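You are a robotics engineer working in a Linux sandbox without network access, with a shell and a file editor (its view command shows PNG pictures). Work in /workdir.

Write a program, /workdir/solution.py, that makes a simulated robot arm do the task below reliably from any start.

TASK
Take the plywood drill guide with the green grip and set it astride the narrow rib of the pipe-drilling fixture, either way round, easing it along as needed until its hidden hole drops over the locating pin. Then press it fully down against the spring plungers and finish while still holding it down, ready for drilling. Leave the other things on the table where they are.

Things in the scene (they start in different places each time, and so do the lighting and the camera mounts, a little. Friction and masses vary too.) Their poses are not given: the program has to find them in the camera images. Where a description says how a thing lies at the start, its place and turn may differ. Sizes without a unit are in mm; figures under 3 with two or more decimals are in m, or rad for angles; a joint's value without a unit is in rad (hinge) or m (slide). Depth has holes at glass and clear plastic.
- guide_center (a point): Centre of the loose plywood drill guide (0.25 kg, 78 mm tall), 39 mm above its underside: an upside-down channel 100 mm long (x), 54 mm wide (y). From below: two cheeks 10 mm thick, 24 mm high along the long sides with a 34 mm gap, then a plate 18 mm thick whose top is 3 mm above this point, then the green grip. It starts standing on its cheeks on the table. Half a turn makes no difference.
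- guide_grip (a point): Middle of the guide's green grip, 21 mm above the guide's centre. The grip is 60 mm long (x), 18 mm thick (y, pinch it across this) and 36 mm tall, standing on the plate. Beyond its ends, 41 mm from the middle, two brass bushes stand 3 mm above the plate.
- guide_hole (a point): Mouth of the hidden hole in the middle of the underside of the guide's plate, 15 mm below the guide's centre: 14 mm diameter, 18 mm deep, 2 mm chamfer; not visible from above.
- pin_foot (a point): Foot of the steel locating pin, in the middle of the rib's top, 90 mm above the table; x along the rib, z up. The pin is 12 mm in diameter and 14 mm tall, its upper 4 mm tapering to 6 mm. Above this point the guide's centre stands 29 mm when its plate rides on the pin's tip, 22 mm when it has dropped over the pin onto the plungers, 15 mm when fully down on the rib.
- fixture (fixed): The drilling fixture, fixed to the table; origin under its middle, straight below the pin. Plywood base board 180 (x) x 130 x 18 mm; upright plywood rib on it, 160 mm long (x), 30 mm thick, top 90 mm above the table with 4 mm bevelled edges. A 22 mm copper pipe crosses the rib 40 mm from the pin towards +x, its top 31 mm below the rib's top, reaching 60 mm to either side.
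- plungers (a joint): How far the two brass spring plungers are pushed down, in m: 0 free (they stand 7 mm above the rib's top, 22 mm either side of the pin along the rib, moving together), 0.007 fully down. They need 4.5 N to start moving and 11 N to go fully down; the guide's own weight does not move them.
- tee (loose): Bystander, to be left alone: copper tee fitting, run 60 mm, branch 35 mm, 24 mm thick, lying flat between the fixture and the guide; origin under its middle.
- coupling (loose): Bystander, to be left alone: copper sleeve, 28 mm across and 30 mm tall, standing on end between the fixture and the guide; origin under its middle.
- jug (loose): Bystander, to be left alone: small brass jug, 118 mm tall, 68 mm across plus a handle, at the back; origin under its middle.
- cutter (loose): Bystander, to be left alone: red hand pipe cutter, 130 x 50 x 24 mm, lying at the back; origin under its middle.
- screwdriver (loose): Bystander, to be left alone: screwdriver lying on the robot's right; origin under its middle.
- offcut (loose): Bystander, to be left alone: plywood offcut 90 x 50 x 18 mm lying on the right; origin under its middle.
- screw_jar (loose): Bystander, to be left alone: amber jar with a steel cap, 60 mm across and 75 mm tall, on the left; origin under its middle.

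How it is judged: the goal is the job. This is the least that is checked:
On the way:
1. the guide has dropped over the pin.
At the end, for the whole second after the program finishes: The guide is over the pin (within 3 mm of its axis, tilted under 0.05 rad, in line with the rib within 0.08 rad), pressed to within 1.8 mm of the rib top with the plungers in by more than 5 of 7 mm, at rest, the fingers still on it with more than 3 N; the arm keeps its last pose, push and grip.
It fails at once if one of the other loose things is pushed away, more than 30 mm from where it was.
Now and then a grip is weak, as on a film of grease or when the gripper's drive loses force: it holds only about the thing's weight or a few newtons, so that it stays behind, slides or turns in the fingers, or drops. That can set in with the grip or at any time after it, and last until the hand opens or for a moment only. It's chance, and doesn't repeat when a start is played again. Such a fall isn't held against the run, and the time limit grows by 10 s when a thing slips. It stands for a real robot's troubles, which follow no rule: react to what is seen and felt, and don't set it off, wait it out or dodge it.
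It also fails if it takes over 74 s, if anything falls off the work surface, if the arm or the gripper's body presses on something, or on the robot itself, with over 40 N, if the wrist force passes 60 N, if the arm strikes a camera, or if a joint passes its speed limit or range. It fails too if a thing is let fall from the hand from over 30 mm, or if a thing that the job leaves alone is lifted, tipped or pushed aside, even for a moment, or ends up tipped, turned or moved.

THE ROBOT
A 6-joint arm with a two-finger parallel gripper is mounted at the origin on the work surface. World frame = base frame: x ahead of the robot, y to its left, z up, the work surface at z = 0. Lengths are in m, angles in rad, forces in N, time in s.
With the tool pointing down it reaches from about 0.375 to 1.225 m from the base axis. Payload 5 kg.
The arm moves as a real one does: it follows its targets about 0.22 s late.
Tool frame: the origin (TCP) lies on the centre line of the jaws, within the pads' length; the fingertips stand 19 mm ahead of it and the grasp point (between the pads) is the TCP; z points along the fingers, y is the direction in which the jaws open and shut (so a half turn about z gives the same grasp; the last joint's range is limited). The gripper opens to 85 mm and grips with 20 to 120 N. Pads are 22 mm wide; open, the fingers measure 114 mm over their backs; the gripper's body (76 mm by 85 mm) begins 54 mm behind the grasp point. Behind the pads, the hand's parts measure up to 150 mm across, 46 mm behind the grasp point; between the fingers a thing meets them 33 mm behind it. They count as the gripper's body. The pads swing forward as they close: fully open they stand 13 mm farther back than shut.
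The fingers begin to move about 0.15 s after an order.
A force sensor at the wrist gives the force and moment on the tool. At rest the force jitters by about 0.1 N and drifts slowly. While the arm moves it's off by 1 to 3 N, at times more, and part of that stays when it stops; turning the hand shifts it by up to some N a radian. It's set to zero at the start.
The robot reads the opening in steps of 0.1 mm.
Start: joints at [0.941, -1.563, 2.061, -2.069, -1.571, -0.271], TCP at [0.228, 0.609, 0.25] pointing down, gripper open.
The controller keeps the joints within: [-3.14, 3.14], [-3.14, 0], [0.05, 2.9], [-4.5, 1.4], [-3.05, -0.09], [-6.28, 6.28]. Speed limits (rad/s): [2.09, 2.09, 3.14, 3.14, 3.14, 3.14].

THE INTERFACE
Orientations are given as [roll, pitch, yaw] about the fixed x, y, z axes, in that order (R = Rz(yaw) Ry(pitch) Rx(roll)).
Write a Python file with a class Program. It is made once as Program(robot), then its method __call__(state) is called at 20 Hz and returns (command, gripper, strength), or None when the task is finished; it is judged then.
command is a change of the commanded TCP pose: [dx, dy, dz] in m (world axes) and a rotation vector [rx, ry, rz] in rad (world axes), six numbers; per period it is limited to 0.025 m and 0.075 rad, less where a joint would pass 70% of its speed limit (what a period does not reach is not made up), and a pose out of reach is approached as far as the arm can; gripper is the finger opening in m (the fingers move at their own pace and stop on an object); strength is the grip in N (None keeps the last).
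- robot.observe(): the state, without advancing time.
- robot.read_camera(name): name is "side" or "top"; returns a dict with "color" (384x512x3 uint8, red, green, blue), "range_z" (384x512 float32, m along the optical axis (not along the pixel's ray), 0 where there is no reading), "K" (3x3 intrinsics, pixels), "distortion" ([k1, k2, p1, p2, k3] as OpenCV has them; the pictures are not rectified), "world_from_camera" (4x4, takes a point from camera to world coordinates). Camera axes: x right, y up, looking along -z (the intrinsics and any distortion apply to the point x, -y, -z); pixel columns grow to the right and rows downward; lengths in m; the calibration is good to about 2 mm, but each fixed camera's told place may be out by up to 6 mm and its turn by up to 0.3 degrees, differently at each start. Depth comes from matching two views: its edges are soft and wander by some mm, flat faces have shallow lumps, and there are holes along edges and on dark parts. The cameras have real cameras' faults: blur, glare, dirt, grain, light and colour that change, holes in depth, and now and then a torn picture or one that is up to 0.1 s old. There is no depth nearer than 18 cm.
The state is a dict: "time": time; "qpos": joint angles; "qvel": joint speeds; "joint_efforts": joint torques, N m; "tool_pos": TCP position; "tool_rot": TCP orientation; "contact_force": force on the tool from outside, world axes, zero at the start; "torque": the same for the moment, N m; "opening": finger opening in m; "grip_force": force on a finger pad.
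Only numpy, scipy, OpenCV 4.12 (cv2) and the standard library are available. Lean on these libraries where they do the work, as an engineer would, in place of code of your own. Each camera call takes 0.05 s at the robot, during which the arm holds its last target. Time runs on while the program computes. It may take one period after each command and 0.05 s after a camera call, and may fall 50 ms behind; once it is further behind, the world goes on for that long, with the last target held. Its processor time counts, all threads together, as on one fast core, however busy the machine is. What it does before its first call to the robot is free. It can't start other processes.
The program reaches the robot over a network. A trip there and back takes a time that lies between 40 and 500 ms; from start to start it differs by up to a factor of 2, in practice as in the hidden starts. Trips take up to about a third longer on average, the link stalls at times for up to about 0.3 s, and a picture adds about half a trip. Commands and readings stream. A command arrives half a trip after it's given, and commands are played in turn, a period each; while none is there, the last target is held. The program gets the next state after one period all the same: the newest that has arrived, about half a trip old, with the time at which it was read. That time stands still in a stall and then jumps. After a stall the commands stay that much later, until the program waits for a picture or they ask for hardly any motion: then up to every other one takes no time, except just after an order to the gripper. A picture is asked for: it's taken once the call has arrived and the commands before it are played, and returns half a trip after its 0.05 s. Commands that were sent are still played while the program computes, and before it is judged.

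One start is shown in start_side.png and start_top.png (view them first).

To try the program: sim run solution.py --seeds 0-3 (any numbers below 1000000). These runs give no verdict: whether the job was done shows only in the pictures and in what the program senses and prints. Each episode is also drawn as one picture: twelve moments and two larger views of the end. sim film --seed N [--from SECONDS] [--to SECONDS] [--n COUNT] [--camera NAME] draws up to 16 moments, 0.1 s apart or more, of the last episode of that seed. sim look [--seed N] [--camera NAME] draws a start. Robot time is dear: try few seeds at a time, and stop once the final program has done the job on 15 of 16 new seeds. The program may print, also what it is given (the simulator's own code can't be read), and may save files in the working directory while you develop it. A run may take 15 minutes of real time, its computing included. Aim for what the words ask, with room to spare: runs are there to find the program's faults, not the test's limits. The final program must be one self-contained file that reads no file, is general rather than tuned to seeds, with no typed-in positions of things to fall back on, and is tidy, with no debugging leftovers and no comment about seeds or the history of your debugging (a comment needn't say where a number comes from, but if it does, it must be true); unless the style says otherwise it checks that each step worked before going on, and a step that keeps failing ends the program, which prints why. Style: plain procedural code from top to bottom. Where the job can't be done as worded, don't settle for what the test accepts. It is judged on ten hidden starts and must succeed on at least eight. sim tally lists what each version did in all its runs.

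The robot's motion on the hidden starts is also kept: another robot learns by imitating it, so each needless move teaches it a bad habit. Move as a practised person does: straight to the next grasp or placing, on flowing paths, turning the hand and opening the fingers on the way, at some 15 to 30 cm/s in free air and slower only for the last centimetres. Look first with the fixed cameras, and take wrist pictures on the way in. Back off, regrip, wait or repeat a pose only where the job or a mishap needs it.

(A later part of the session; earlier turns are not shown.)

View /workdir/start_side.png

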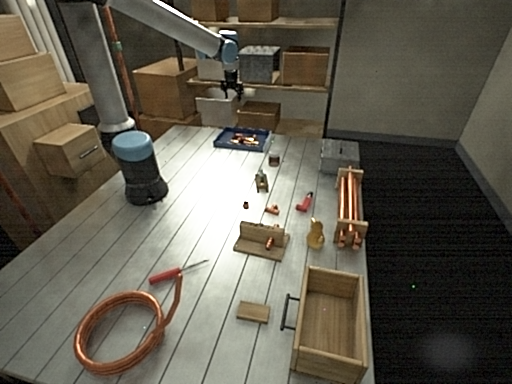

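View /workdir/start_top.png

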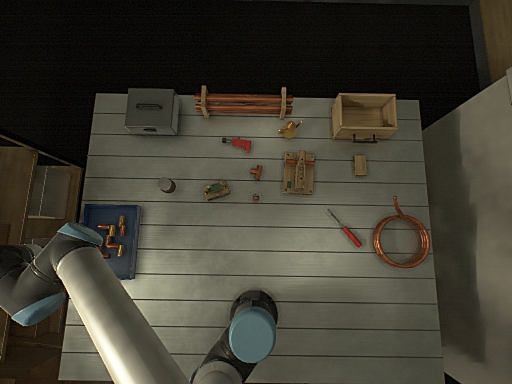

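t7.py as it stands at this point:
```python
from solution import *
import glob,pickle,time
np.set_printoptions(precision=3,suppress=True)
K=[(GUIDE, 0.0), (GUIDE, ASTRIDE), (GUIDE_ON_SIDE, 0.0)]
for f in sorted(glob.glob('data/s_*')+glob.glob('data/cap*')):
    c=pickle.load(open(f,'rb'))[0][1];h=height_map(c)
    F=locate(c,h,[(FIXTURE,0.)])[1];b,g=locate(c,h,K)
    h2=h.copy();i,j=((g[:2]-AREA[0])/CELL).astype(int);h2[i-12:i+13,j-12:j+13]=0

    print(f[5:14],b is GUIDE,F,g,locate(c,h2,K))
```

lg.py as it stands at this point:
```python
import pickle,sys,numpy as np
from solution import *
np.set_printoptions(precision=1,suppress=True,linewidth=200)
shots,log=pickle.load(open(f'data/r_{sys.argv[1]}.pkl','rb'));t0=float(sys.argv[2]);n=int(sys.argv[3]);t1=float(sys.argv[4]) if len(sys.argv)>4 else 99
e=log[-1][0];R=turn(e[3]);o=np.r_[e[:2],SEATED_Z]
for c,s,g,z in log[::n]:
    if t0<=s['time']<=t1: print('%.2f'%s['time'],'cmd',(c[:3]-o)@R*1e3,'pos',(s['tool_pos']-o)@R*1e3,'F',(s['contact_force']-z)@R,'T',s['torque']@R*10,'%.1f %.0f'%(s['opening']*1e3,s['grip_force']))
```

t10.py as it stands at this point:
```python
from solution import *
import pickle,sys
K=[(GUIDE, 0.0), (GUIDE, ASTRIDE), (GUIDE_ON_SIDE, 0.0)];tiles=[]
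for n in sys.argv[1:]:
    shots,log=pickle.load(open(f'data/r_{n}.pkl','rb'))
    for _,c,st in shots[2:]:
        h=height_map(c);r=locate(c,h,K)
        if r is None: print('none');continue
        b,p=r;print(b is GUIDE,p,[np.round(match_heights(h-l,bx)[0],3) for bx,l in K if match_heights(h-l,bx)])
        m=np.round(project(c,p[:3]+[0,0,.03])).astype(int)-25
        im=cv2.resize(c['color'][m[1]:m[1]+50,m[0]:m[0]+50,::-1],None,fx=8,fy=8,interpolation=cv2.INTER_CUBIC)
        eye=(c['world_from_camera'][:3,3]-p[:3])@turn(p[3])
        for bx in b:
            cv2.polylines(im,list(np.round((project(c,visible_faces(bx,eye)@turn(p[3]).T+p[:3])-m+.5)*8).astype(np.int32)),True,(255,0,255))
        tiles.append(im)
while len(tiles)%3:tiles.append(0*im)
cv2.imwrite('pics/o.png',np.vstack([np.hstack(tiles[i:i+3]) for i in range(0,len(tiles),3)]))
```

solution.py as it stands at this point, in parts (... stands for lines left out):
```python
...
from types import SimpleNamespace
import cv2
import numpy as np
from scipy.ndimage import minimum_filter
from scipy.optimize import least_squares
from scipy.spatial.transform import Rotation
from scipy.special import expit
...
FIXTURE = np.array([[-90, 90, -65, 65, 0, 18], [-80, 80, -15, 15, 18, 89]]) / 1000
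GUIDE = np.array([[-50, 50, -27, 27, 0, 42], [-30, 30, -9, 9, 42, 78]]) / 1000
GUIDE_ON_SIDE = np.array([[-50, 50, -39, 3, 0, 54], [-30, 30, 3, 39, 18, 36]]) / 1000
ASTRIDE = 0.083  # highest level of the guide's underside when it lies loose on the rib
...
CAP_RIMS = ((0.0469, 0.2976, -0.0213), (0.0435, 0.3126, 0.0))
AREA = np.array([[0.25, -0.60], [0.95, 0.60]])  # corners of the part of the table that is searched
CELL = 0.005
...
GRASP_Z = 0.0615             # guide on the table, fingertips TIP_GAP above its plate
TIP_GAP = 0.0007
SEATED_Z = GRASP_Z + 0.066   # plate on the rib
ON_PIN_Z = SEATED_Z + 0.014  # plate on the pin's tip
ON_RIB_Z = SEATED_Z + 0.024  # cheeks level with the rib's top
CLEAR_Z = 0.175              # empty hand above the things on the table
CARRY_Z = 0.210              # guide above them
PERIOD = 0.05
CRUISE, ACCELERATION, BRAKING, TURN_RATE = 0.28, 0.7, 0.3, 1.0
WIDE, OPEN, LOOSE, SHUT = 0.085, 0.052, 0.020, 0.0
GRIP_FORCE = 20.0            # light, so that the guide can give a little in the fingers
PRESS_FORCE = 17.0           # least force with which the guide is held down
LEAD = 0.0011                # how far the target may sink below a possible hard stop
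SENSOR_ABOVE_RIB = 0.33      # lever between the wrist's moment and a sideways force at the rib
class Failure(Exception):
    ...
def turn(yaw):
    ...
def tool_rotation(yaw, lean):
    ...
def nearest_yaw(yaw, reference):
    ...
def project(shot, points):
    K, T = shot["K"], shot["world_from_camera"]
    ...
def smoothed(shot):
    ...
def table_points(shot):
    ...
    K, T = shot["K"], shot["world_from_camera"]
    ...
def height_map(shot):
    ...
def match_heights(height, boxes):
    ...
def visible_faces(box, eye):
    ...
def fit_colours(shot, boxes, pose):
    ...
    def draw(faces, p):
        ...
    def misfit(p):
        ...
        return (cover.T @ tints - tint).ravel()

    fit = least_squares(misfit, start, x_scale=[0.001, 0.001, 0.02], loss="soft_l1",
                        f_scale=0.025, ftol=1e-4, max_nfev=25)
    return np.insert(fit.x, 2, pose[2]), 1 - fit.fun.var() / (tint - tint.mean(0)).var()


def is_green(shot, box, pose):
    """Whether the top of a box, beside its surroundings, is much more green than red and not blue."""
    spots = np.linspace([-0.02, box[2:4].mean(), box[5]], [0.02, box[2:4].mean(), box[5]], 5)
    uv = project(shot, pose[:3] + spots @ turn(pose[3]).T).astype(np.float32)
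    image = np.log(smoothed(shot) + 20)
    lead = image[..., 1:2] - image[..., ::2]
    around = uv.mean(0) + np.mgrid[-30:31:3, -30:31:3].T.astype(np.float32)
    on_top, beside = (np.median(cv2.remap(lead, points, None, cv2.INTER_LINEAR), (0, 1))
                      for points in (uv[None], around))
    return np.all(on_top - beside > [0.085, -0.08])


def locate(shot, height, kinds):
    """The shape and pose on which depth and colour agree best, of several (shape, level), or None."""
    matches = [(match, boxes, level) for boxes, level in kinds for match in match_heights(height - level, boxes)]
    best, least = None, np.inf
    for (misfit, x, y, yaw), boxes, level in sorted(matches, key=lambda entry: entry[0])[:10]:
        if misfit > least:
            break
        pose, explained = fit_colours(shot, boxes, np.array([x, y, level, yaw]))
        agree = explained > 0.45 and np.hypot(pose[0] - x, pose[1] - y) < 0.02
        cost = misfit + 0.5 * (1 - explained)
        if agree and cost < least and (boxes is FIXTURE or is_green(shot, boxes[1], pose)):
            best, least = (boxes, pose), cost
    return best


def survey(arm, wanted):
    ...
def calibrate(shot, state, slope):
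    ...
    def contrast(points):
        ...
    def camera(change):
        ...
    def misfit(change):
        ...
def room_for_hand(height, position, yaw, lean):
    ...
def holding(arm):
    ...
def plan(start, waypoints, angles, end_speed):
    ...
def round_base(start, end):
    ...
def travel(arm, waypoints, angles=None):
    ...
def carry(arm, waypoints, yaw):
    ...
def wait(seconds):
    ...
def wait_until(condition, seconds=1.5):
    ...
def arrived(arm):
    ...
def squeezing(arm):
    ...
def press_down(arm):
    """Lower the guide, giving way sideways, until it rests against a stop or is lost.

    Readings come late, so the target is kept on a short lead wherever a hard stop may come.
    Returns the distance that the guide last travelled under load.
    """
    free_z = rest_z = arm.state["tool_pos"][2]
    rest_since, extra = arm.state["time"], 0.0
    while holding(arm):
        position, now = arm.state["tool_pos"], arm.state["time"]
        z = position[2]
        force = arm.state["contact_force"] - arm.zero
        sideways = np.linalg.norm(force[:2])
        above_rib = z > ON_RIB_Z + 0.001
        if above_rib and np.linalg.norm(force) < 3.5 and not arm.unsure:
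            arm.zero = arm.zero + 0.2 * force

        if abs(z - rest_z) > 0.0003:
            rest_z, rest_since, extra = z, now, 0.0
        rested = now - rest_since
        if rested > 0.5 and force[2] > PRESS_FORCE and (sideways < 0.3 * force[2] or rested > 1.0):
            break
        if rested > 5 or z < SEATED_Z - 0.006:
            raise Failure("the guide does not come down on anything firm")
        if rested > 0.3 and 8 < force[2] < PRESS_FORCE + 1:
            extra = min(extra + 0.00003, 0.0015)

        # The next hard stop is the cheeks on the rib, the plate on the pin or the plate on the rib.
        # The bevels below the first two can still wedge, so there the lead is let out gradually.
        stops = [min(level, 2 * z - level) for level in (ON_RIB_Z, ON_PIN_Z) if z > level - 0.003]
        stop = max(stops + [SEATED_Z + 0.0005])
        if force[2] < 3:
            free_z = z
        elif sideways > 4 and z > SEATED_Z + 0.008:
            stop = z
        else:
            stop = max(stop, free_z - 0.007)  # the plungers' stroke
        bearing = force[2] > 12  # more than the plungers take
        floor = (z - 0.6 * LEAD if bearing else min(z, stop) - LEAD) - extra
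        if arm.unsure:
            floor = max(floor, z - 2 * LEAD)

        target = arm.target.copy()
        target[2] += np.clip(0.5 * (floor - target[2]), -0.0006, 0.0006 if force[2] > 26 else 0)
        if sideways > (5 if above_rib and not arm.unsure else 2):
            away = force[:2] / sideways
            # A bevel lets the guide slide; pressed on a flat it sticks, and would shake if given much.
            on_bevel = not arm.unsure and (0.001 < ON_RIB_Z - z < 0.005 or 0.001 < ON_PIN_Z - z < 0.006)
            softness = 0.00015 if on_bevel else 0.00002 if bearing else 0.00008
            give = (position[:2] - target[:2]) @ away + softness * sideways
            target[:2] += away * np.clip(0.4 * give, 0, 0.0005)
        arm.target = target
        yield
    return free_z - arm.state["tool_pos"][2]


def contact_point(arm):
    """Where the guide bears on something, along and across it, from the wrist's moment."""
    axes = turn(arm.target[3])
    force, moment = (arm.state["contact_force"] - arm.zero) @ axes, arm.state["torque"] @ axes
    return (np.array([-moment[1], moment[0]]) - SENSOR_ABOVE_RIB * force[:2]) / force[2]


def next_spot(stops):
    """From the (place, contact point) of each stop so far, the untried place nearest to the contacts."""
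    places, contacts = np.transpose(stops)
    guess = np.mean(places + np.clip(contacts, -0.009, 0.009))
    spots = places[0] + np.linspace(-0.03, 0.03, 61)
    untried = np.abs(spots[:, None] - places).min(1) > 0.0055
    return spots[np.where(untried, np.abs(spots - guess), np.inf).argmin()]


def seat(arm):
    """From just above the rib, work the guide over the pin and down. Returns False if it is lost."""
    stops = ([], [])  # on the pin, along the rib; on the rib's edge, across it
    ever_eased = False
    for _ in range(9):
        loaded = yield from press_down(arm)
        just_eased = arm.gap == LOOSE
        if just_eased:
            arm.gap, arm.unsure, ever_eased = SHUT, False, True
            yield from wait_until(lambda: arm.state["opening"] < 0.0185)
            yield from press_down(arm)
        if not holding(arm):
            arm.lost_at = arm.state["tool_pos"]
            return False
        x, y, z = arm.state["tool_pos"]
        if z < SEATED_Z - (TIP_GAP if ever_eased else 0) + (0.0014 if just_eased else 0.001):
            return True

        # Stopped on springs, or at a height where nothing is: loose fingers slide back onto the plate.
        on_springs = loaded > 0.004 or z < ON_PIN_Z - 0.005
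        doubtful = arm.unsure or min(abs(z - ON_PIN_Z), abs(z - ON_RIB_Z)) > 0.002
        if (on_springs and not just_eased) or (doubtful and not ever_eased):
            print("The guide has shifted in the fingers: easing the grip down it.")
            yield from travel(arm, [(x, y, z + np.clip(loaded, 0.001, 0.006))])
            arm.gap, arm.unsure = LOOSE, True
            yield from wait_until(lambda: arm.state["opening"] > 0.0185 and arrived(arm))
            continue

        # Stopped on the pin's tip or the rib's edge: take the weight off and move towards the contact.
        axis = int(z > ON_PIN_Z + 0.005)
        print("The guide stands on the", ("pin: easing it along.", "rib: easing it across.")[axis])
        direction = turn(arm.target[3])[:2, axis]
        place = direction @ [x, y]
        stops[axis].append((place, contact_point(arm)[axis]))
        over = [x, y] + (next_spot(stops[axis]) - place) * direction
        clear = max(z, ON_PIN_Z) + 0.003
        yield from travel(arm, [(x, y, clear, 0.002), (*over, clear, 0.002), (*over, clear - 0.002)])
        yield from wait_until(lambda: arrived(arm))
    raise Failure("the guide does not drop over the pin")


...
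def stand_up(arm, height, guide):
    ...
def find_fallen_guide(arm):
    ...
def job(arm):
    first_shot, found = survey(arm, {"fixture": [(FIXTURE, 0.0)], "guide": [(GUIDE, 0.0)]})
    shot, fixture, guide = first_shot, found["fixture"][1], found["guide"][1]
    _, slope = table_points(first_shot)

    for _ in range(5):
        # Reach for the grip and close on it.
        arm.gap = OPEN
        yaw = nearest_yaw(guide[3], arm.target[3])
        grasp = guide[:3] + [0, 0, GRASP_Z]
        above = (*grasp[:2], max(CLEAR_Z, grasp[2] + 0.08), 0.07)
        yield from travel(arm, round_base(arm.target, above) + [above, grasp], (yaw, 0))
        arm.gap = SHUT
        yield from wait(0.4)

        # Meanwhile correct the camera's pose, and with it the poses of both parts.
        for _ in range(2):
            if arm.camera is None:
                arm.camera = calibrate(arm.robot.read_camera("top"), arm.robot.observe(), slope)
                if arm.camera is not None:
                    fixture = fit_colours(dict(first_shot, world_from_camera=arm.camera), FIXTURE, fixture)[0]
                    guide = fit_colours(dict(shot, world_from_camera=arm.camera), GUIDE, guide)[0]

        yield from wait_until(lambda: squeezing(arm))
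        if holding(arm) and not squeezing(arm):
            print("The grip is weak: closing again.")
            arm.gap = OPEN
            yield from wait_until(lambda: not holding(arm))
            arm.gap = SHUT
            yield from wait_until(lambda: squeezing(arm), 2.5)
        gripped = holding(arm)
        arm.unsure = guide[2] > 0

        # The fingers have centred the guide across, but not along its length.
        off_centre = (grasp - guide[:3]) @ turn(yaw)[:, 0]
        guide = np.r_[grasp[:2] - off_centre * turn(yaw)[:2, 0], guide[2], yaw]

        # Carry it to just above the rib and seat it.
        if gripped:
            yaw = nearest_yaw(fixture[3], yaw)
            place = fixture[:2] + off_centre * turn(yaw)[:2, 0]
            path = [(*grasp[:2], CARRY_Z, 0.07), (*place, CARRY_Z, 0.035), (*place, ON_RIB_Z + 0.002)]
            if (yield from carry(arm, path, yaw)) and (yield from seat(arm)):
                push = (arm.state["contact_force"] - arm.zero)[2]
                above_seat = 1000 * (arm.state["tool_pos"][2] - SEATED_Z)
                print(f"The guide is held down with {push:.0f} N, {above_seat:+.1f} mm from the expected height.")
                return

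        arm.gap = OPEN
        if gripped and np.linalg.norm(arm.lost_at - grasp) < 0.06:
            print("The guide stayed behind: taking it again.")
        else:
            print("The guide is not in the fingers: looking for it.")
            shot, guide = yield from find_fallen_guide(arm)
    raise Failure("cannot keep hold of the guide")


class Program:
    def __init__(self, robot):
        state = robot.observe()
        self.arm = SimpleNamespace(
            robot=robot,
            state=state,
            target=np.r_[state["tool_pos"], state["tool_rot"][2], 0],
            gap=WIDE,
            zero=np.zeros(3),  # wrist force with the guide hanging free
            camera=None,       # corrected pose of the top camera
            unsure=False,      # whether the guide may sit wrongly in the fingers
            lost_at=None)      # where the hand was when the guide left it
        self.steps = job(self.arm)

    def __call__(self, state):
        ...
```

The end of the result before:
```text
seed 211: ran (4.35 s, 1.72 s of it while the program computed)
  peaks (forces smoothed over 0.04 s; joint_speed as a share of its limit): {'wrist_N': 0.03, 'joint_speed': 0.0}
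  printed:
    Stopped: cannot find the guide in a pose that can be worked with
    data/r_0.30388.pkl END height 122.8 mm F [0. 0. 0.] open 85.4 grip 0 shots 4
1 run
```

```bash
cd /workdir; cat > t12.py <<'E'
from solution import *
import pickle
np.set_printoptions(precision=3,suppress=True)
shots,log=pickle.load(open('data/r_0.30388.pkl','rb'))
for _,c,st in shots:
    h=height_map(c)
    for m,x,y,yaw in match_heights(h,GUIDE)[:2]:
        p,e=fit_colours(c,GUIDE,np.array([x,y,0,yaw]));print(np.array([m,x,y,yaw]),p,round(e,2),is_green(c,GUIDE[1],p))
    print(locate(c,h,[(FIXTURE,0.)])[1])
im=c['color'][120:220,190:350,::-1]
hh=cv2.applyColorMap(np.clip(np.nan_to_num(h[::-1,::-1],nan=-1)/.12*255,0,255).astype(np.uint8),cv2.COLORMAP_TURBO)
cv2.imwrite('pics/o.png',np.vstack([cv2.resize(im,(1120,700),interpolation=cv2.INTER_CUBIC),cv2.resize(hh,(1120,650),interpolation=cv2.INTER_NEAREST)]))
E
python3 t12.py
```

View /workdir/pics/o.png

```text
[ 0.084  0.515 -0.16   0.175] [ 0.51  -0.158  0.     0.103] 0.89 False
[0.239 0.66  0.435 0.873] [0.662 0.45  0.    1.107] 0.45 False
[0.531 0.184 0.    0.148]
[ 0.079  0.52  -0.16   0.175] [ 0.511 -0.158  0.     0.099] 0.89 False
[0.264 0.66  0.44  1.047] [0.665 0.449 0.    1.059] 0.48 False
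[0.53  0.183 0.    0.152]
[ 0.074  0.515 -0.16   0.175] [ 0.511 -0.158  0.     0.099] 0.89 False
[0.234 0.66  0.435 1.047] [0.664 0.449 0.    1.128] 0.49 False
[0.53  0.184 0.    0.15 ]
[ 0.088  0.515 -0.16   0.175] [ 0.511 -0.158  0.     0.1  ] 0.9 False
[0.195 0.66  0.435 0.873] [0.663 0.452 0.    1.129] 0.52 False
[0.531 0.184 0.    0.156]
```

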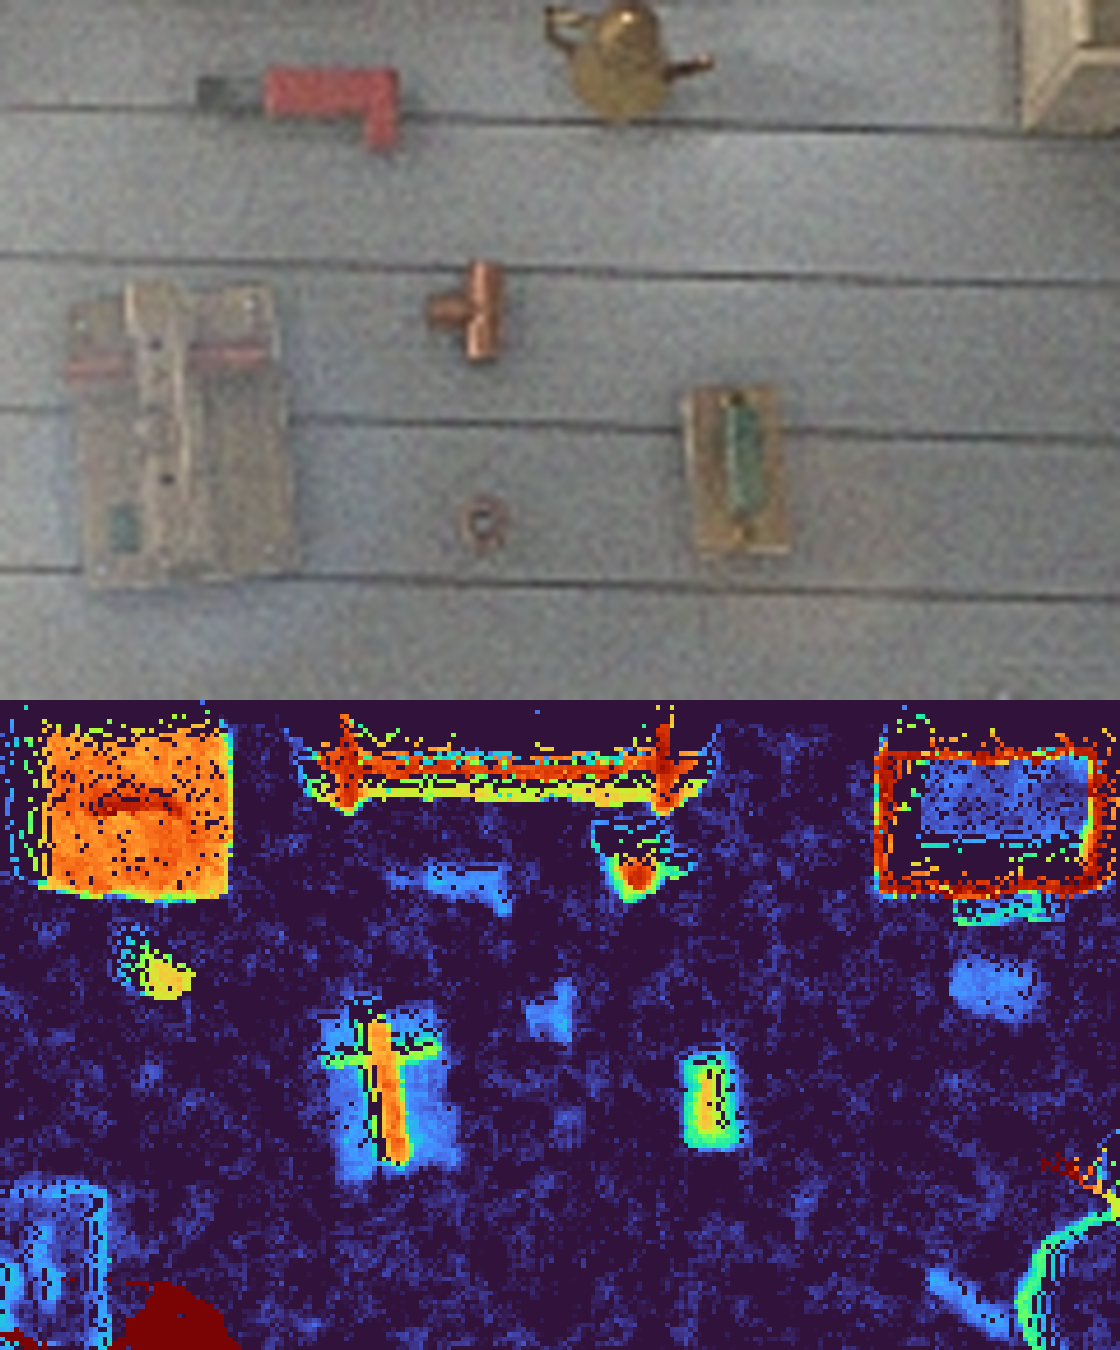

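```bash
cd /workdir; cat > t13.py <<'E'
from solution import *
import glob,pickle
R=[]
for f in sorted(glob.glob('data/s_*')+glob.glob('data/cap*')+glob.glob('data/r_*')+glob.glob('data/e*')):
    c=pickle.load(open(f,'rb'));c=c[0][1] if ('s_' in f or 'cap' in f) else c[0][0][1] if 'r_' in f else c[0][0][2];h=height_map(c);r=[]
    for b in (FIXTURE,GUIDE):
        M=match_heights(h,b);m,x,y,yaw=M[0];p,e=fit_colours(c,b,np.array([x,y,0,yaw]));r+=[m,M[1][0] if len(M)>1 else .5,e,np.hypot(p[0]-x,p[1]-y)*1e3]
    R.append(r)
    if '30388' in f: print(np.round(r,2))
R=np.array(R);print(len(R));print(np.percentile(R,[0,5,50,95,100],axis=0).round(2))
E
python3 t13.py
```

```text
[0.1  0.38 0.7  5.92 0.08 0.24 0.89 5.11]
60
[[ 0.09  0.26  0.68  0.6   0.03  0.17  0.87  0.4 ]
 [ 0.1   0.32  0.69  0.78  0.03  0.19  0.88  1.19]
 [ 0.13  0.38  0.74  2.66  0.06  0.25  0.94  3.78]
 [ 0.17  0.42  0.81  6.42  0.12  0.3   0.95  7.21]
 [ 0.23  0.45  0.82  7.83  0.12  0.32  0.96 10.42]]
```

```bash
cd /workdir; python3 - <<'E'
s=open('solution.py').read()
a='''        if agree and cost < least and (boxes is FIXTURE or is_green(shot, boxes[1], pose)):
'''
assert a in s
s=s.replace(a,'''        # Other things can pass roughly for the guide: it must fit closely or show its green grip.
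        if agree and cost < least and (boxes is FIXTURE or cost < 0.24 or is_green(shot, boxes[1], pose)):
''')
open('solution.py','w').write(s)
E
python3 t7.py | awk '{print $2,$NF}' | sort | uniq -c; python3 t10.py 0.31668 0.29509 | cut -c1-60; python3 mk.py dev.py; sim run dev.py --seeds 211; sed -i 's/ < 0.5:"/ < 0.5:"/; s/g\[.calibrate.\](c,st)/g["calibrate"](c,st,np.zeros(2))/' t8.py; ls -t data | head -1
```

```text
     24 True None
True [ 0.47852777 -0.09860102  0.          2.53140061] [arra
True [ 0.48091752 -0.09447881  0.          2.36606242] [arra
False [0.44847989 0.02109325 0.         2.63879039] [array([
True [0.45415959 0.03192232 0.         2.64629762] [array([0
True [0.45488516 0.03167047 0.         2.65826324] [array([0
seed 211: ran (23.96 s, 0.29 s of it while the program computed)
  peaks (forces smoothed over 0.04 s; joint_speed as a share of its limit): {'wrist_N': 21.23, 'joint_speed': 0.32}
  printed:
    blocked 13.7 0.7 [7.1621 5.1331] [-3.2708 -0.3645 17.1056] 10.725
    The guide stands on the pin: easing it along.
    blocked 13.9 0.4 [3.2261 0.1335] [-5.2203 -0.4473 21.7075] 12.75
    The guide stands on the pin: easing it along.
    blocked 13.8 0.7 [-4.504   3.8561] [-4.5222 -0.0538 19.485 ] 14.7583
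    The guide stands on the pin: easing it along.
    blocked 13.6 0.6 [-8.5817  7.0902] [-3.4651 -0.2065 17.0501] 17.5417
    The guide stands on the pin: easing it along.
    aim error [-5.3  0.1] off -6.8 at [0.5308 0.1852]
    The guide is held down with 19 N, +0.5 mm from the expected height.
    data/r_0.30388.pkl END height 0.5 mm F [-6.7 -1.2 18.5] open 17.8 grip 24 shots 2
seed 211 drawn, picture: /workdir/pics/film_109_211.png
1 run
r_0.30388.pkl
```

```bash
cd /workdir; python3 lg.py 0.30388 7.6 5 11; python3 t11.py | grep 30388; cat > t14.py <<'E'
from solution import *
import pickle
np.set_printoptions(precision=3,suppress=True)
for n in ('0.31668','0.29509'):
  shots,log=pickle.load(open(f'data/r_{n}.pkl','rb'));c=shots[2][1];h=height_map(c)
  for b in (GUIDE,GUIDE_ON_SIDE):
    for m,x,y,yaw in match_heights(h,b)[:2]:
        p,e=fit_colours(c,b,np.array([x,y,0,yaw]));print(b is GUIDE,np.array([m,x,y,yaw]),p,round(e,2),is_green(c,b[1],p))
tiles=[]
def ov(c,b,p,w):
    m=np.round(project(c,p[:3]+[0,0,.03])).astype(int)-w;s=200/w
    im=cv2.resize(c['color'][m[1]:m[1]+2*w,m[0]:m[0]+2*w,::-1],(400,400),interpolation=cv2.INTER_CUBIC)
    eye=(c['world_from_camera'][:3,3]-p[:3])@turn(p[3])
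    for bx in b: cv2.polylines(im,list(np.round((project(c,visible_faces(bx,eye)@turn(p[3]).T+p[:3])-m+.5)*s).astype(np.int32)),True,(255,0,255))
    return im
c=pickle.load(open('data/r_0.31668.pkl','rb'))[0][2][1];tiles.append(ov(c,*locate(c,height_map(c),[(GUIDE,0.),(GUIDE_ON_SIDE,0.)]),25))
shots,log=pickle.load(open('data/r_0.30388.pkl','rb'));c=shots[0][1]
for b,w in((FIXTURE,32),(GUIDE,20)):tiles.append(ov(c,*locate(c,height_map(c),[(b,0.)]),w))
src=open('solution.py').read().replace("    seen_at =","    global dbg;dbg=(outline+shift+fine.x);print(shift,fine.x,np.mean(abs(fine.fun)<.6),slope)\n    seen_at =");g={};exec(src,g)
g['calibrate'](*shots[1][1:],table_points(c)[1]);uv=g['dbg'];m=np.round(uv.mean(0)).astype(int)-25
im=cv2.resize(shots[1][1]['color'][m[1]:m[1]+50,m[0]:m[0]+50,::-1],(400,400),interpolation=cv2.INTER_CUBIC)
for p in (uv-m+.5)*8-.5: cv2.circle(im,tuple(np.round(p).astype(int).tolist()),1,(255,0,255),-1)
cv2.imwrite('pics/o.png',np.hstack(tiles+[im]))
E
python3 t14.py
```

View /workdir/pics/o.png

```text
7.69 cmd [ 5.3 -0.1 26. ] pos [  2.8 -14.2  72.4] F [-1.1  0.4 -0.7] T [ 2.1 -0.2 -0.2] 17.8 22
7.99 cmd [ 5.3 -0.1 23.3] pos [ 4.9 -0.9 40.3] F [ 0.6 -1.1 -2. ] T [ 0.2  0.2 -0.1] 17.8 22
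8.26 cmd [ 5.3 -0.1 22.9] pos [ 5.1 -0.1 30.4] F [-0.2 -0.5 -0.4] T [-0.   0.1 -0.4] 17.8 22
8.51 cmd [ 5.3 -0.1 22.9] pos [ 5.1 -0.1 25. ] F [ 0.1 -0.1 -0.2] T [-0.1  0.1 -0.2] 17.8 22
8.74 cmd [ 5.3 -0.1 21.4] pos [ 5.1 -0.1 23.1] F [-0.3 -0.2 -0.1] T [-0.1  0.3 -0.4] 17.8 22
9.01 cmd [ 5.3 -0.1 20.3] pos [ 5.1 -0.  22.6] F [-0.1 -0.2  0.4] T [ 0.1  0.  -0.3] 17.8 22
9.26 cmd [ 5.3 -0.1 17.8] pos [ 5.1 -0.1 21.1] F [-0.2 -0.4 -0. ] T [-0.   0.1 -0.2] 17.8 22
9.50 cmd [ 5.3 -0.1 14.8] pos [ 5.1 -0.1 19.8] F [ 0.3 -0.2 -0. ] T [ 0.   0.  -0.3] 17.8 22
9.76 cmd [ 5.3 -0.1 13. ] pos [ 5.1 -0.1 17.2] F [-0.3 -0.1 -0. ] T [-0.1  0.2 -0.1] 17.8 22
10.01 cmd [ 5.3 -0.1 12.9] pos [ 5.1 -0.1 14.4] F [-0.5 -0.5  0.6] T [-0.   0.4 -0.1] 17.8 22
10.26 cmd [ 5.1 -0.1 12.8] pos [ 5.7 -0.1 13.7] F [-3.9  0.2 15.7] T [ 1.4 10.7 -0.2] 17.8 23
10.48 cmd [ 5.1 -0.1 12.8] pos [ 5.8 -0.2 13.7] F [-3.7  0.2 17.1] T [ 1.3 10.3 -0.2] 17.8 24
10.72 cmd [ 5.2 -0.1 13.7] pos [ 5.8 -0.2 13.7] F [-3.3  0.1 17.1] T [ 1.3  9.6 -0.3] 17.8 24
0.30388 [540. 190.] [ 520. -160.] err [-4.7 -0.7] cal [6.7 2.3] plane [-1.7 -0.5 -7.3]
True [ 0.131  0.475 -0.1    2.443] [ 0.479 -0.099  0.     2.531] 0.8 False
True [0.286 0.6   0.4   0.873] [0.593 0.387 0.    0.866] 0.47 False
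False [ 0.155  0.465 -0.11   2.443] [ 0.467 -0.109  0.     2.353] 0.73 True
False [ 0.338  0.26  -0.495  0.175] [ 0.273 -0.478  0.     0.219] 0.37 False
True [0.141 0.64  0.4   0.524] [0.635 0.374 0.    0.381] 0.71 False
True [0.163 0.455 0.03  2.793] [0.458 0.034 0.    2.652] 0.65 False
False [0.046 0.45  0.02  2.618] [0.448 0.021 0.    2.639] 0.87 True
False [0.209 0.655 0.395 3.84 ] [0.658 0.409 0.    3.51 ] 0.15 False
[0.5 2. ] [-0.143  0.051] 0.8777777777777778 [-0.001 -0.001]
```

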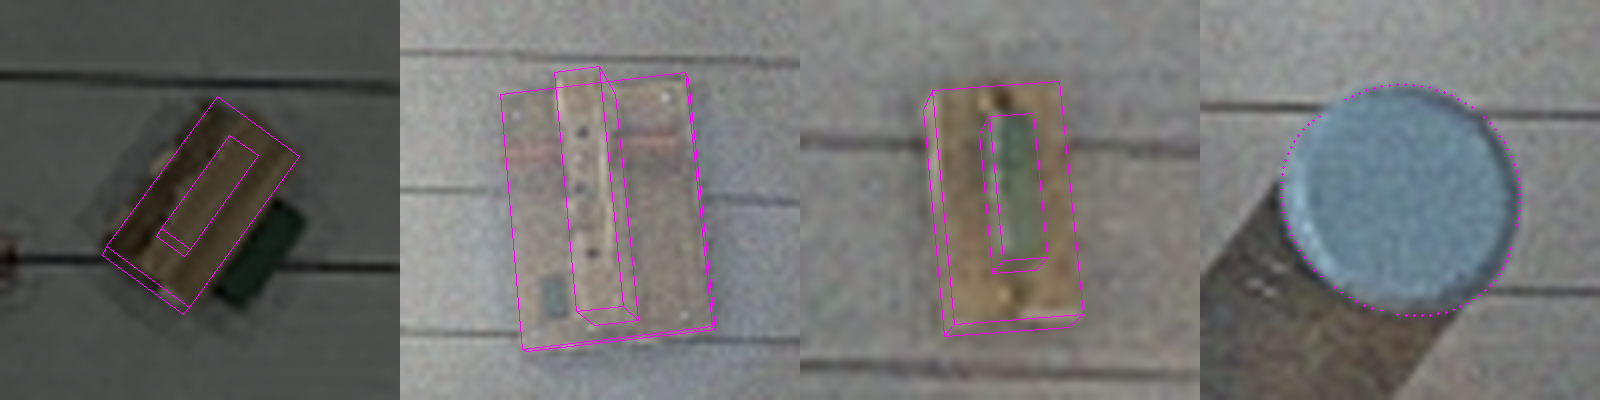

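```bash
cd /workdir; python3 - <<'E'
s=open('solution.py').read()
def rep(a,b):
    global s
    assert s.count(a)==1,a
    s=s.replace(a,b)
rep('''        # Other things can pass roughly for the guide: it must fit closely or show its green grip.
        if agree and cost < least and (boxes is FIXTURE or cost < 0.24 or is_green(shot, boxes[1], pose)):
''','''        # Other things can pass for the guide in shape: the looser the fit, the greener its grip must be.
        margin = 0.015 if cost < 0.24 else 0.085
        if agree and cost < least and (boxes is FIXTURE or is_green(shot, boxes[1], pose, margin)):
''')
rep('''def is_green(shot, box, pose):
    """Whether the top of a box, beside its surroundings, is much more green than red and not blue."""''','''def is_green(shot, box, pose, margin):
    """Whether the top of a box, beside its surroundings, is more green than red by a margin, and not blue."""''')
rep("[0.085, -0.08]","[margin, -0.08]")
rep('''        if above_rib and np.linalg.norm(force) < 3.5 and not arm.unsure:
''','''        if np.linalg.norm(force) < (3.5 if above_rib else 0.8) and not arm.unsure:
''')
rep('''            arm.zero = arm.zero + 0.2 * force
''','''            arm.zero = arm.zero + 0.2 * force
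        arm.load = 0.75 * arm.load + 0.25 * np.array([force, arm.state["torque"]])
''')
rep('''def contact_point(arm):
    """Where the guide bears on something, along and across it, from the wrist's moment."""
    axes = turn(arm.target[3])
    force, moment = (arm.state["contact_force"] - arm.zero) @ axes, arm.state["torque"] @ axes
    return (np.array([-moment[1], moment[0]]) - SENSOR_ABOVE_RIB * force[:2]) / force[2]
''','''def contact_point(arm, off_centre):
    """Where the guide bears on something, along and across from its hole, told by the wrist's moment."""
    force, moment = arm.load @ turn(arm.target[3])
    return (np.array([-moment[1], moment[0]]) - SENSOR_ABOVE_RIB * force[:2]) / force[2] + [off_centre, 0]
''')
rep("def seat(arm):","def seat(arm, off_centre):")
rep("contact_point(arm)[axis]","contact_point(arm, off_centre)[axis]")
rep("seat(arm)):","seat(arm, off_centre)):")
rep('''            zero=np.zeros(3),  # wrist force with the guide hanging free
            camera=None,       # corrected pose of the top camera
            unsure=False,      # whether the guide may sit wrongly in the fingers
            lost_at=None)      # where the hand was when the guide left it
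''','''            zero=np.zeros(3),       # wrist force with the guide hanging free
            load=np.zeros((2, 3)),  # smoothed contact force and moment
            camera=None,            # corrected pose of the top camera
            unsure=False,           # whether the guide may sit wrongly in the fingers
            lost_at=None)           # where the hand was when the guide left it
''')
open('solution.py','w').write(s)
E
sed -i 's/contact_point(arm)/contact_point(arm,off_centre)/' mk.py
python3 t7.py | awk '{print $2,$NF}' | sort | uniq -c; python3 t10.py 0.31668 0.29509 | cut -c1-50; python3 mk.py dev.py; sim run dev.py --seeds 211; python3 mk.py devB.py "drop=p[2]>0.19"; sim run devB.py --seeds 9
```

```text
     24 True None
False [ 0.46719464 -0.10928744  0.          2.3527
True [ 0.48091752 -0.09447881  0.          2.36606
False [0.44847989 0.02109325 0.         2.63879039
True [0.45415959 0.03192232 0.         2.64629762]
True [0.45488516 0.03167047 0.         2.65826324]
seed 211: ran (16.47 s, 0.31 s of it while the program computed)
  peaks (forces smoothed over 0.04 s; joint_speed as a share of its limit): {'wrist_N': 28.28, 'joint_speed': 0.32}
  printed:
    blocked 13.6 0.7 [-0.6548  0.376 ] [-3.8126 -0.1314 18.0395] 10.725
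    The guide stands on the pin: easing it along.
    aim error [-5.6 -0.1] off -6.8 at [0.5308 0.1852]
    The guide is held down with 19 N, +0.2 mm from the expected height.
    data/r_0.30388.pkl END height 0.2 mm F [-5.5 -0.5 18.5] open 17.8 grip 24 shots 2
seed 211 drawn, picture: /workdir/pics/film_110_211.png
1 run
seed 9: ran (38.87 s, 1.57 s of it while the program computed)
  peaks (forces smoothed over 0.04 s; joint_speed as a share of its limit): {'wrist_N': 39.37, 'joint_speed': 0.55}
  printed:
    The grip has changed: the guide may have slipped.
    The guide is not in the fingers: looking for it.
    The guide lies on its side: standing it up.
    aim error [-0.  -0.6] off 0.0 at [ 0.5094 -0.2406]
    The guide is held down with 21 N, +0.2 mm from the expected height.
    data/r_0.29509.pkl END height 0.2 mm F [-4.9  3.7 20.7] open 17.8 grip 23 shots 4
seed 9 drawn, picture: /workdir/pics/film_111_9.png
1 run
```

```bash
cd /workdir; md5sum solution.py; sim run solution.py --seeds 300-307 | grep -v -e printed -e drawn; sim run solution.py --seeds 308-315 | grep -v -e printed
```

```text
347119c206b3e2bb2fdca9a5c862f77e  solution.py
seed 300: ran (33.52 s, 0.28 s of it while the program computed)
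  peaks (forces smoothed over 0.04 s; joint_speed as a share of its limit): {'wrist_N': 36.96, 'joint_speed': 0.33}
    The grip has changed: the guide may have slipped.
    The guide has shifted in the fingers: easing the grip down it.
    The guide is held down with 19 N, -0.7 mm from the expected height.
seed 301: ran (13.33 s, 0.28 s of it while the program computed)
  peaks (forces smoothed over 0.04 s; joint_speed as a share of its limit): {'wrist_N': 39.77, 'joint_speed': 0.42}
    The guide is held down with 28 N, +0.3 mm from the expected height.
seed 302: ran (13.57 s, 0.29 s of it while the program computed)
  peaks (forces smoothed over 0.04 s; joint_speed as a share of its limit): {'wrist_N': 26.14, 'joint_speed': 0.29}
    The guide is held down with 26 N, +0.2 mm from the expected height.
seed 303: ran (13.73 s, 0.27 s of it while the program computed)
  peaks (forces smoothed over 0.04 s; joint_speed as a share of its limit): {'wrist_N': 24.19, 'joint_speed': 0.26}
    The guide is held down with 25 N, +0.2 mm from the expected height.
seed 304: ran (13.62 s, 0.28 s of it while the program computed)
  peaks (forces smoothed over 0.04 s; joint_speed as a share of its limit): {'wrist_N': 25.47, 'joint_speed': 0.24}
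    The guide is held down with 25 N, +0.3 mm from the expected height.
seed 305: ran (30.06 s, 0.28 s of it while the program computed)
  peaks (forces smoothed over 0.04 s; joint_speed as a share of its limit): {'wrist_N': 24.53, 'joint_speed': 0.27}
    The grip has changed: the guide may have slipped.
    The guide has shifted in the fingers: easing the grip down it.
    The guide is held down with 19 N, -0.7 mm from the expected height.
seed 306: ran (15.83 s, 0.27 s of it while the program computed)
  peaks (forces smoothed over 0.04 s; joint_speed as a share of its limit): {'wrist_N': 22.78, 'joint_speed': 0.24}
    The grip has changed: the guide may have slipped.
    The guide stayed behind: taking it again.
    The guide is held down with 23 N, +0.3 mm from the expected height.
seed 307: ran (14.77 s, 0.27 s of it while the program computed)
  peaks (forces smoothed over 0.04 s; joint_speed as a share of its limit): {'wrist_N': 26.72, 'joint_speed': 0.33}
    The guide is held down with 26 N, +0.4 mm from the expected height.
8 run
seed 308: ran (13.72 s, 0.28 s of it while the program computed)
  peaks (forces smoothed over 0.04 s; joint_speed as a share of its limit): {'wrist_N': 18.83, 'joint_speed': 0.26}
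    The guide is held down with 20 N, +0.2 mm from the expected height.
seed 309: ran (14.75 s, 0.28 s of it while the program computed)
  peaks (forces smoothed over 0.04 s; joint_speed as a share of its limit): {'wrist_N': 19.39, 'joint_speed': 0.31}
    The guide is held down with 21 N, +0.1 mm from the expected height.
seed 310: ran (14.83 s, 0.28 s of it while the program computed)
  peaks (forces smoothed over 0.04 s; joint_speed as a share of its limit): {'wrist_N': 26.01, 'joint_speed': 0.33}
    The guide is held down with 25 N, +0.1 mm from the expected height.
seed 311: ran (16.67 s, 0.28 s of it while the program computed)
  peaks (forces smoothed over 0.04 s; joint_speed as a share of its limit): {'wrist_N': 21.91, 'joint_speed': 0.34}
    The grip has changed: the guide may have slipped.
    The guide stayed behind: taking it again.
    The guide is held down with 23 N, +0.2 mm from the expected height.
seed 312: ran (13.99 s, 0.31 s of it while the program computed)
  peaks (forces smoothed over 0.04 s; joint_speed as a share of its limit): {'wrist_N': 17.81, 'joint_speed': 0.33}
    The guide is held down with 18 N, +0.2 mm from the expected height.
seed 313: ran (14.39 s, 0.26 s of it while the program computed)
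  peaks (forces smoothed over 0.04 s; joint_speed as a share of its limit): {'wrist_N': 22.02, 'joint_speed': 0.28}
    The guide is held down with 21 N, -0.0 mm from the expected height.
seed 314: ran (13.46 s, 0.27 s of it while the program computed)
  peaks (forces smoothed over 0.04 s; joint_speed as a share of its limit): {'wrist_N': 20.22, 'joint_speed': 0.28}
    The guide is held down with 21 N, +0.3 mm from the expected height.
seed 315: ran (15.26 s, 0.26 s of it while the program computed)
  peaks (forces smoothed over 0.04 s; joint_speed as a share of its limit): {'wrist_N': 16.59, 'joint_speed': 0.45}
    The guide is held down with 19 N, +0.3 mm from the expected height.
seed 308 drawn, picture: /workdir/pics/film_127_308.png
seed 309 drawn, picture: /workdir/pics/film_127_309.png
seed 310 drawn, picture: /workdir/pics/film_127_310.png
seed 311 drawn, picture: /workdir/pics/film_127_311.png
seed 312 drawn, picture: /workdir/pics/film_127_312.png
seed 313 drawn, picture: /workdir/pics/film_127_313.png
seed 314 drawn, picture: /workdir/pics/film_127_314.png
seed 315 drawn, picture: /workdir/pics/film_127_315.png
8 run
```

```bash
cd /workdir; python3 -c "
import cv2,glob,numpy as np
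t=[]
for s in range(300,316):
    im=cv2.imread(sorted(glob.glob(f'pics/film_*_{s}.png'))[-1])[800:1000,790:1020]
    im=cv2.resize(im,None,fx=1.7,fy=1.7,interpolation=cv2.INTER_CUBIC);cv2.putText(im,str(s),(5,20),0,.7,(0,255,255),2);t.append(im)
cv2.imwrite('pics/o.png',np.vstack([np.hstack(t[i:i+4]) for i in range(0,16,4)]))"; sim tally | tail -8; grep -n -i -e seed -e "open(" -e pickle solution.py; md5sum solution.py
```

View /workdir/pics/o.png

```text
version 27, devA.py: 1 runs, on seeds 107; peak wrist force 20 N, highest fall 0 mm, largest shift of a thing to be left alone 0 mm
version 28, devB.py: 2 runs, on seeds 11,105; peak wrist force 28 N, highest fall 0 mm, largest shift of a thing to be left alone 0 mm
version 29, solution.py: 16 runs, on seeds 200-215; peak wrist force 39 N, highest fall 0 mm, largest shift of a thing to be left alone 0 mm
version 30, dev.py: 1 runs, on seeds 211; peak wrist force 0 N, highest fall 0 mm, largest shift of a thing to be left alone 0 mm
version 31, dev.py: 1 runs, on seeds 211; peak wrist force 21 N, highest fall 0 mm, largest shift of a thing to be left alone 0 mm
version 32, dev.py: 1 runs, on seeds 211; peak wrist force 28 N, highest fall 0 mm, largest shift of a thing to be left alone 0 mm
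version 33, devB.py: 1 runs, on seeds 9; peak wrist force 39 N, highest fall 79 mm, largest shift of a thing to be left alone 128 mm
version 34, solution.py as it stands: 16 runs, on seeds 300-315; peak wrist force 40 N, highest fall 1 mm, largest shift of a thing to be left alone 0 mm
347119c206b3e2bb2fdca9a5c862f77e  solution.py
```

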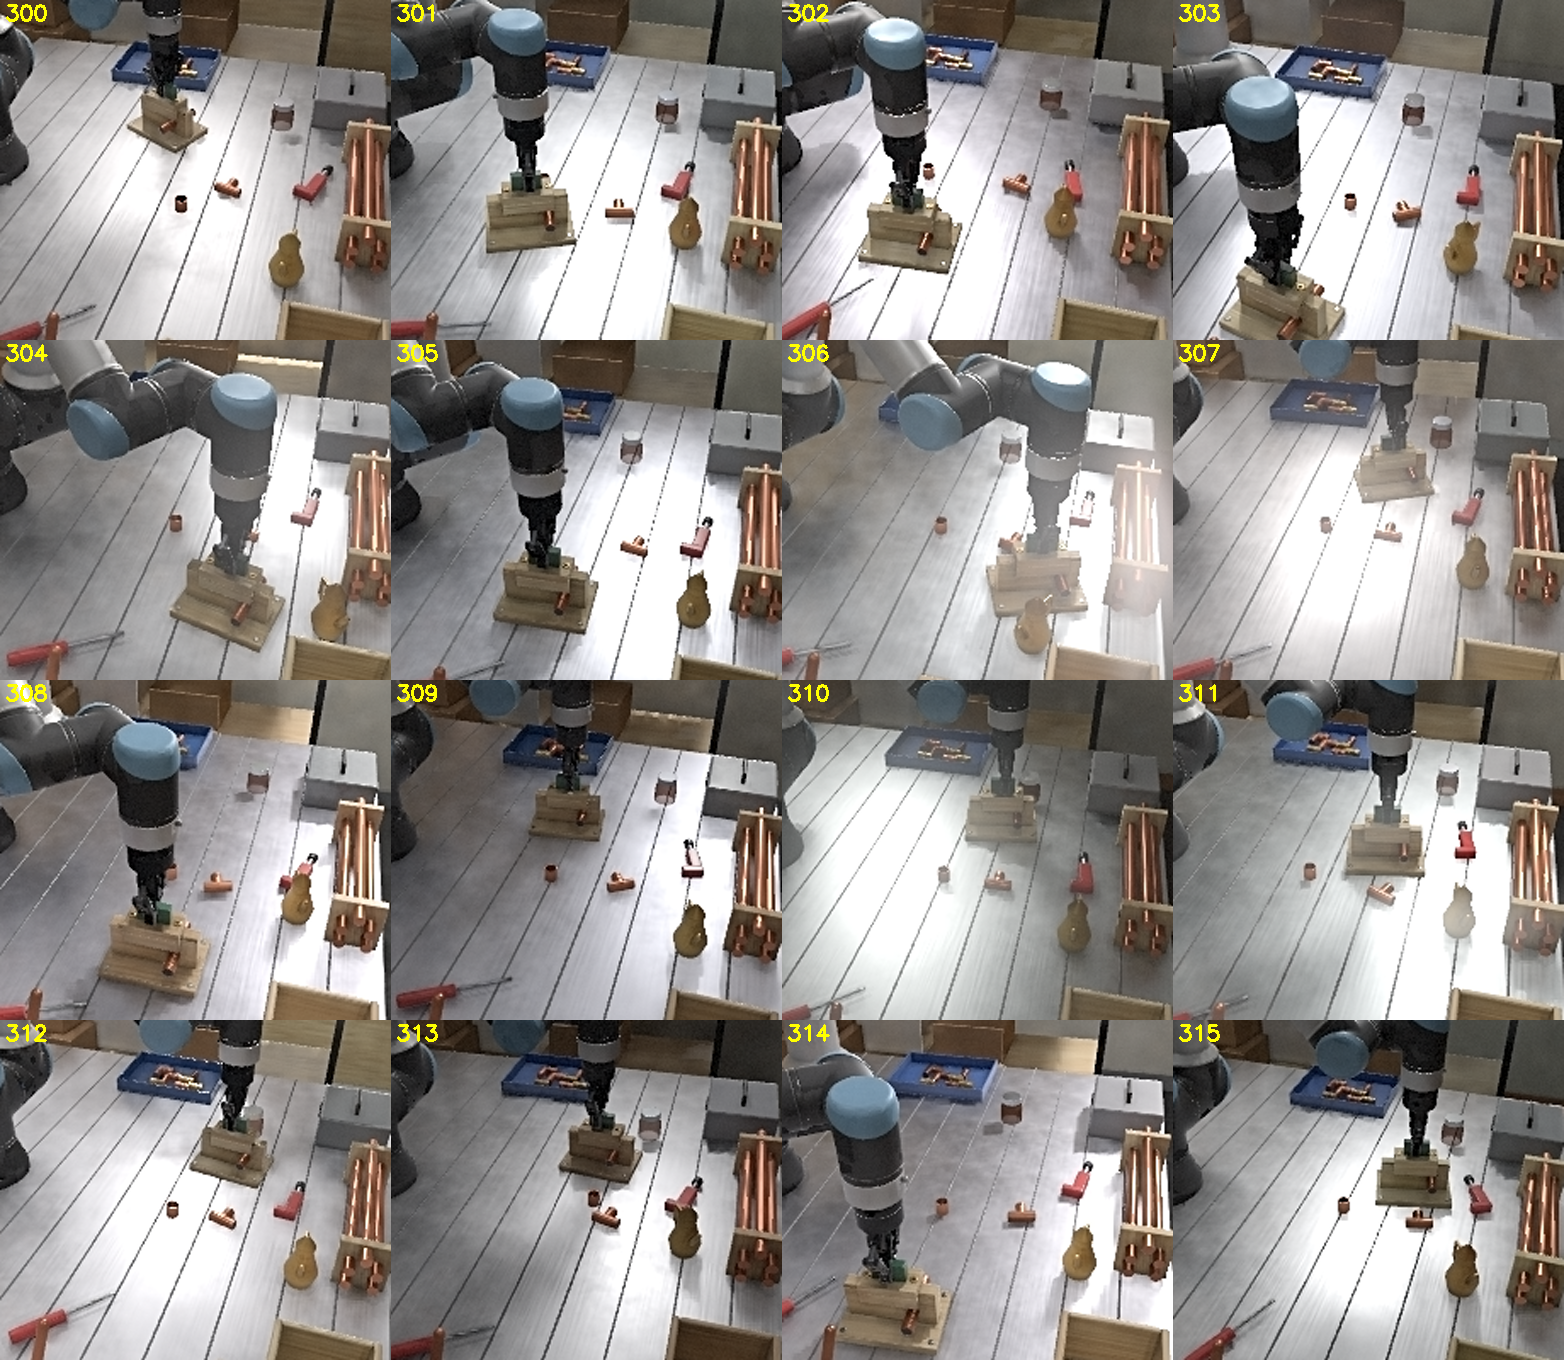

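```bash
cd /workdir; python3 -c "
import pickle,cv2,numpy as np
s,_=pickle.load(open('data/r_0.29509.pkl','rb'))
cv2.imwrite('pics/o.png',np.hstack([cv2.resize(s[k][1]['color'][120:260,190:350,::-1],None,fx=3,fy=3,interpolation=cv2.INTER_CUBIC) for k in (0,2,3)]))"
```

View /workdir/pics/o.png

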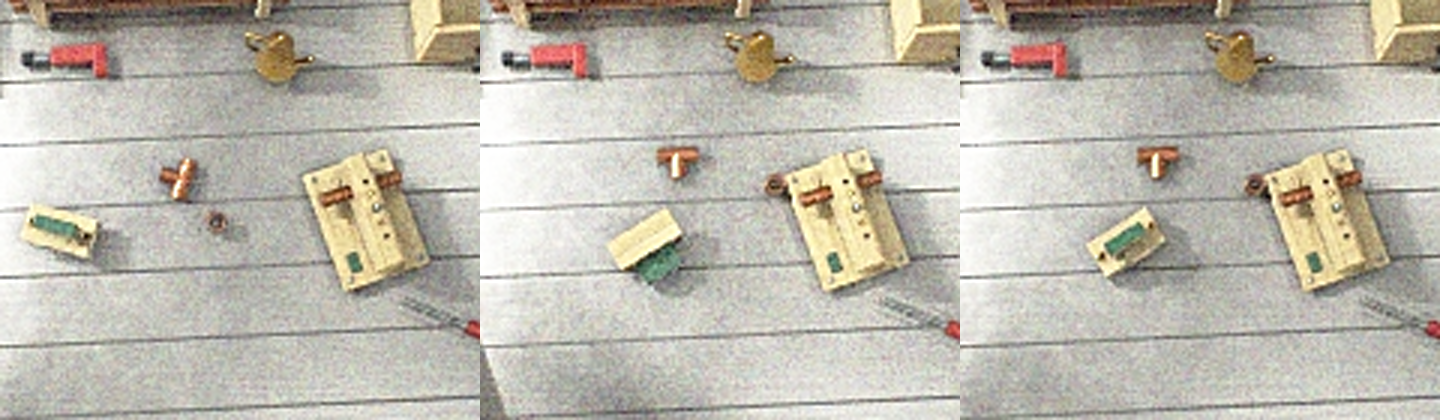

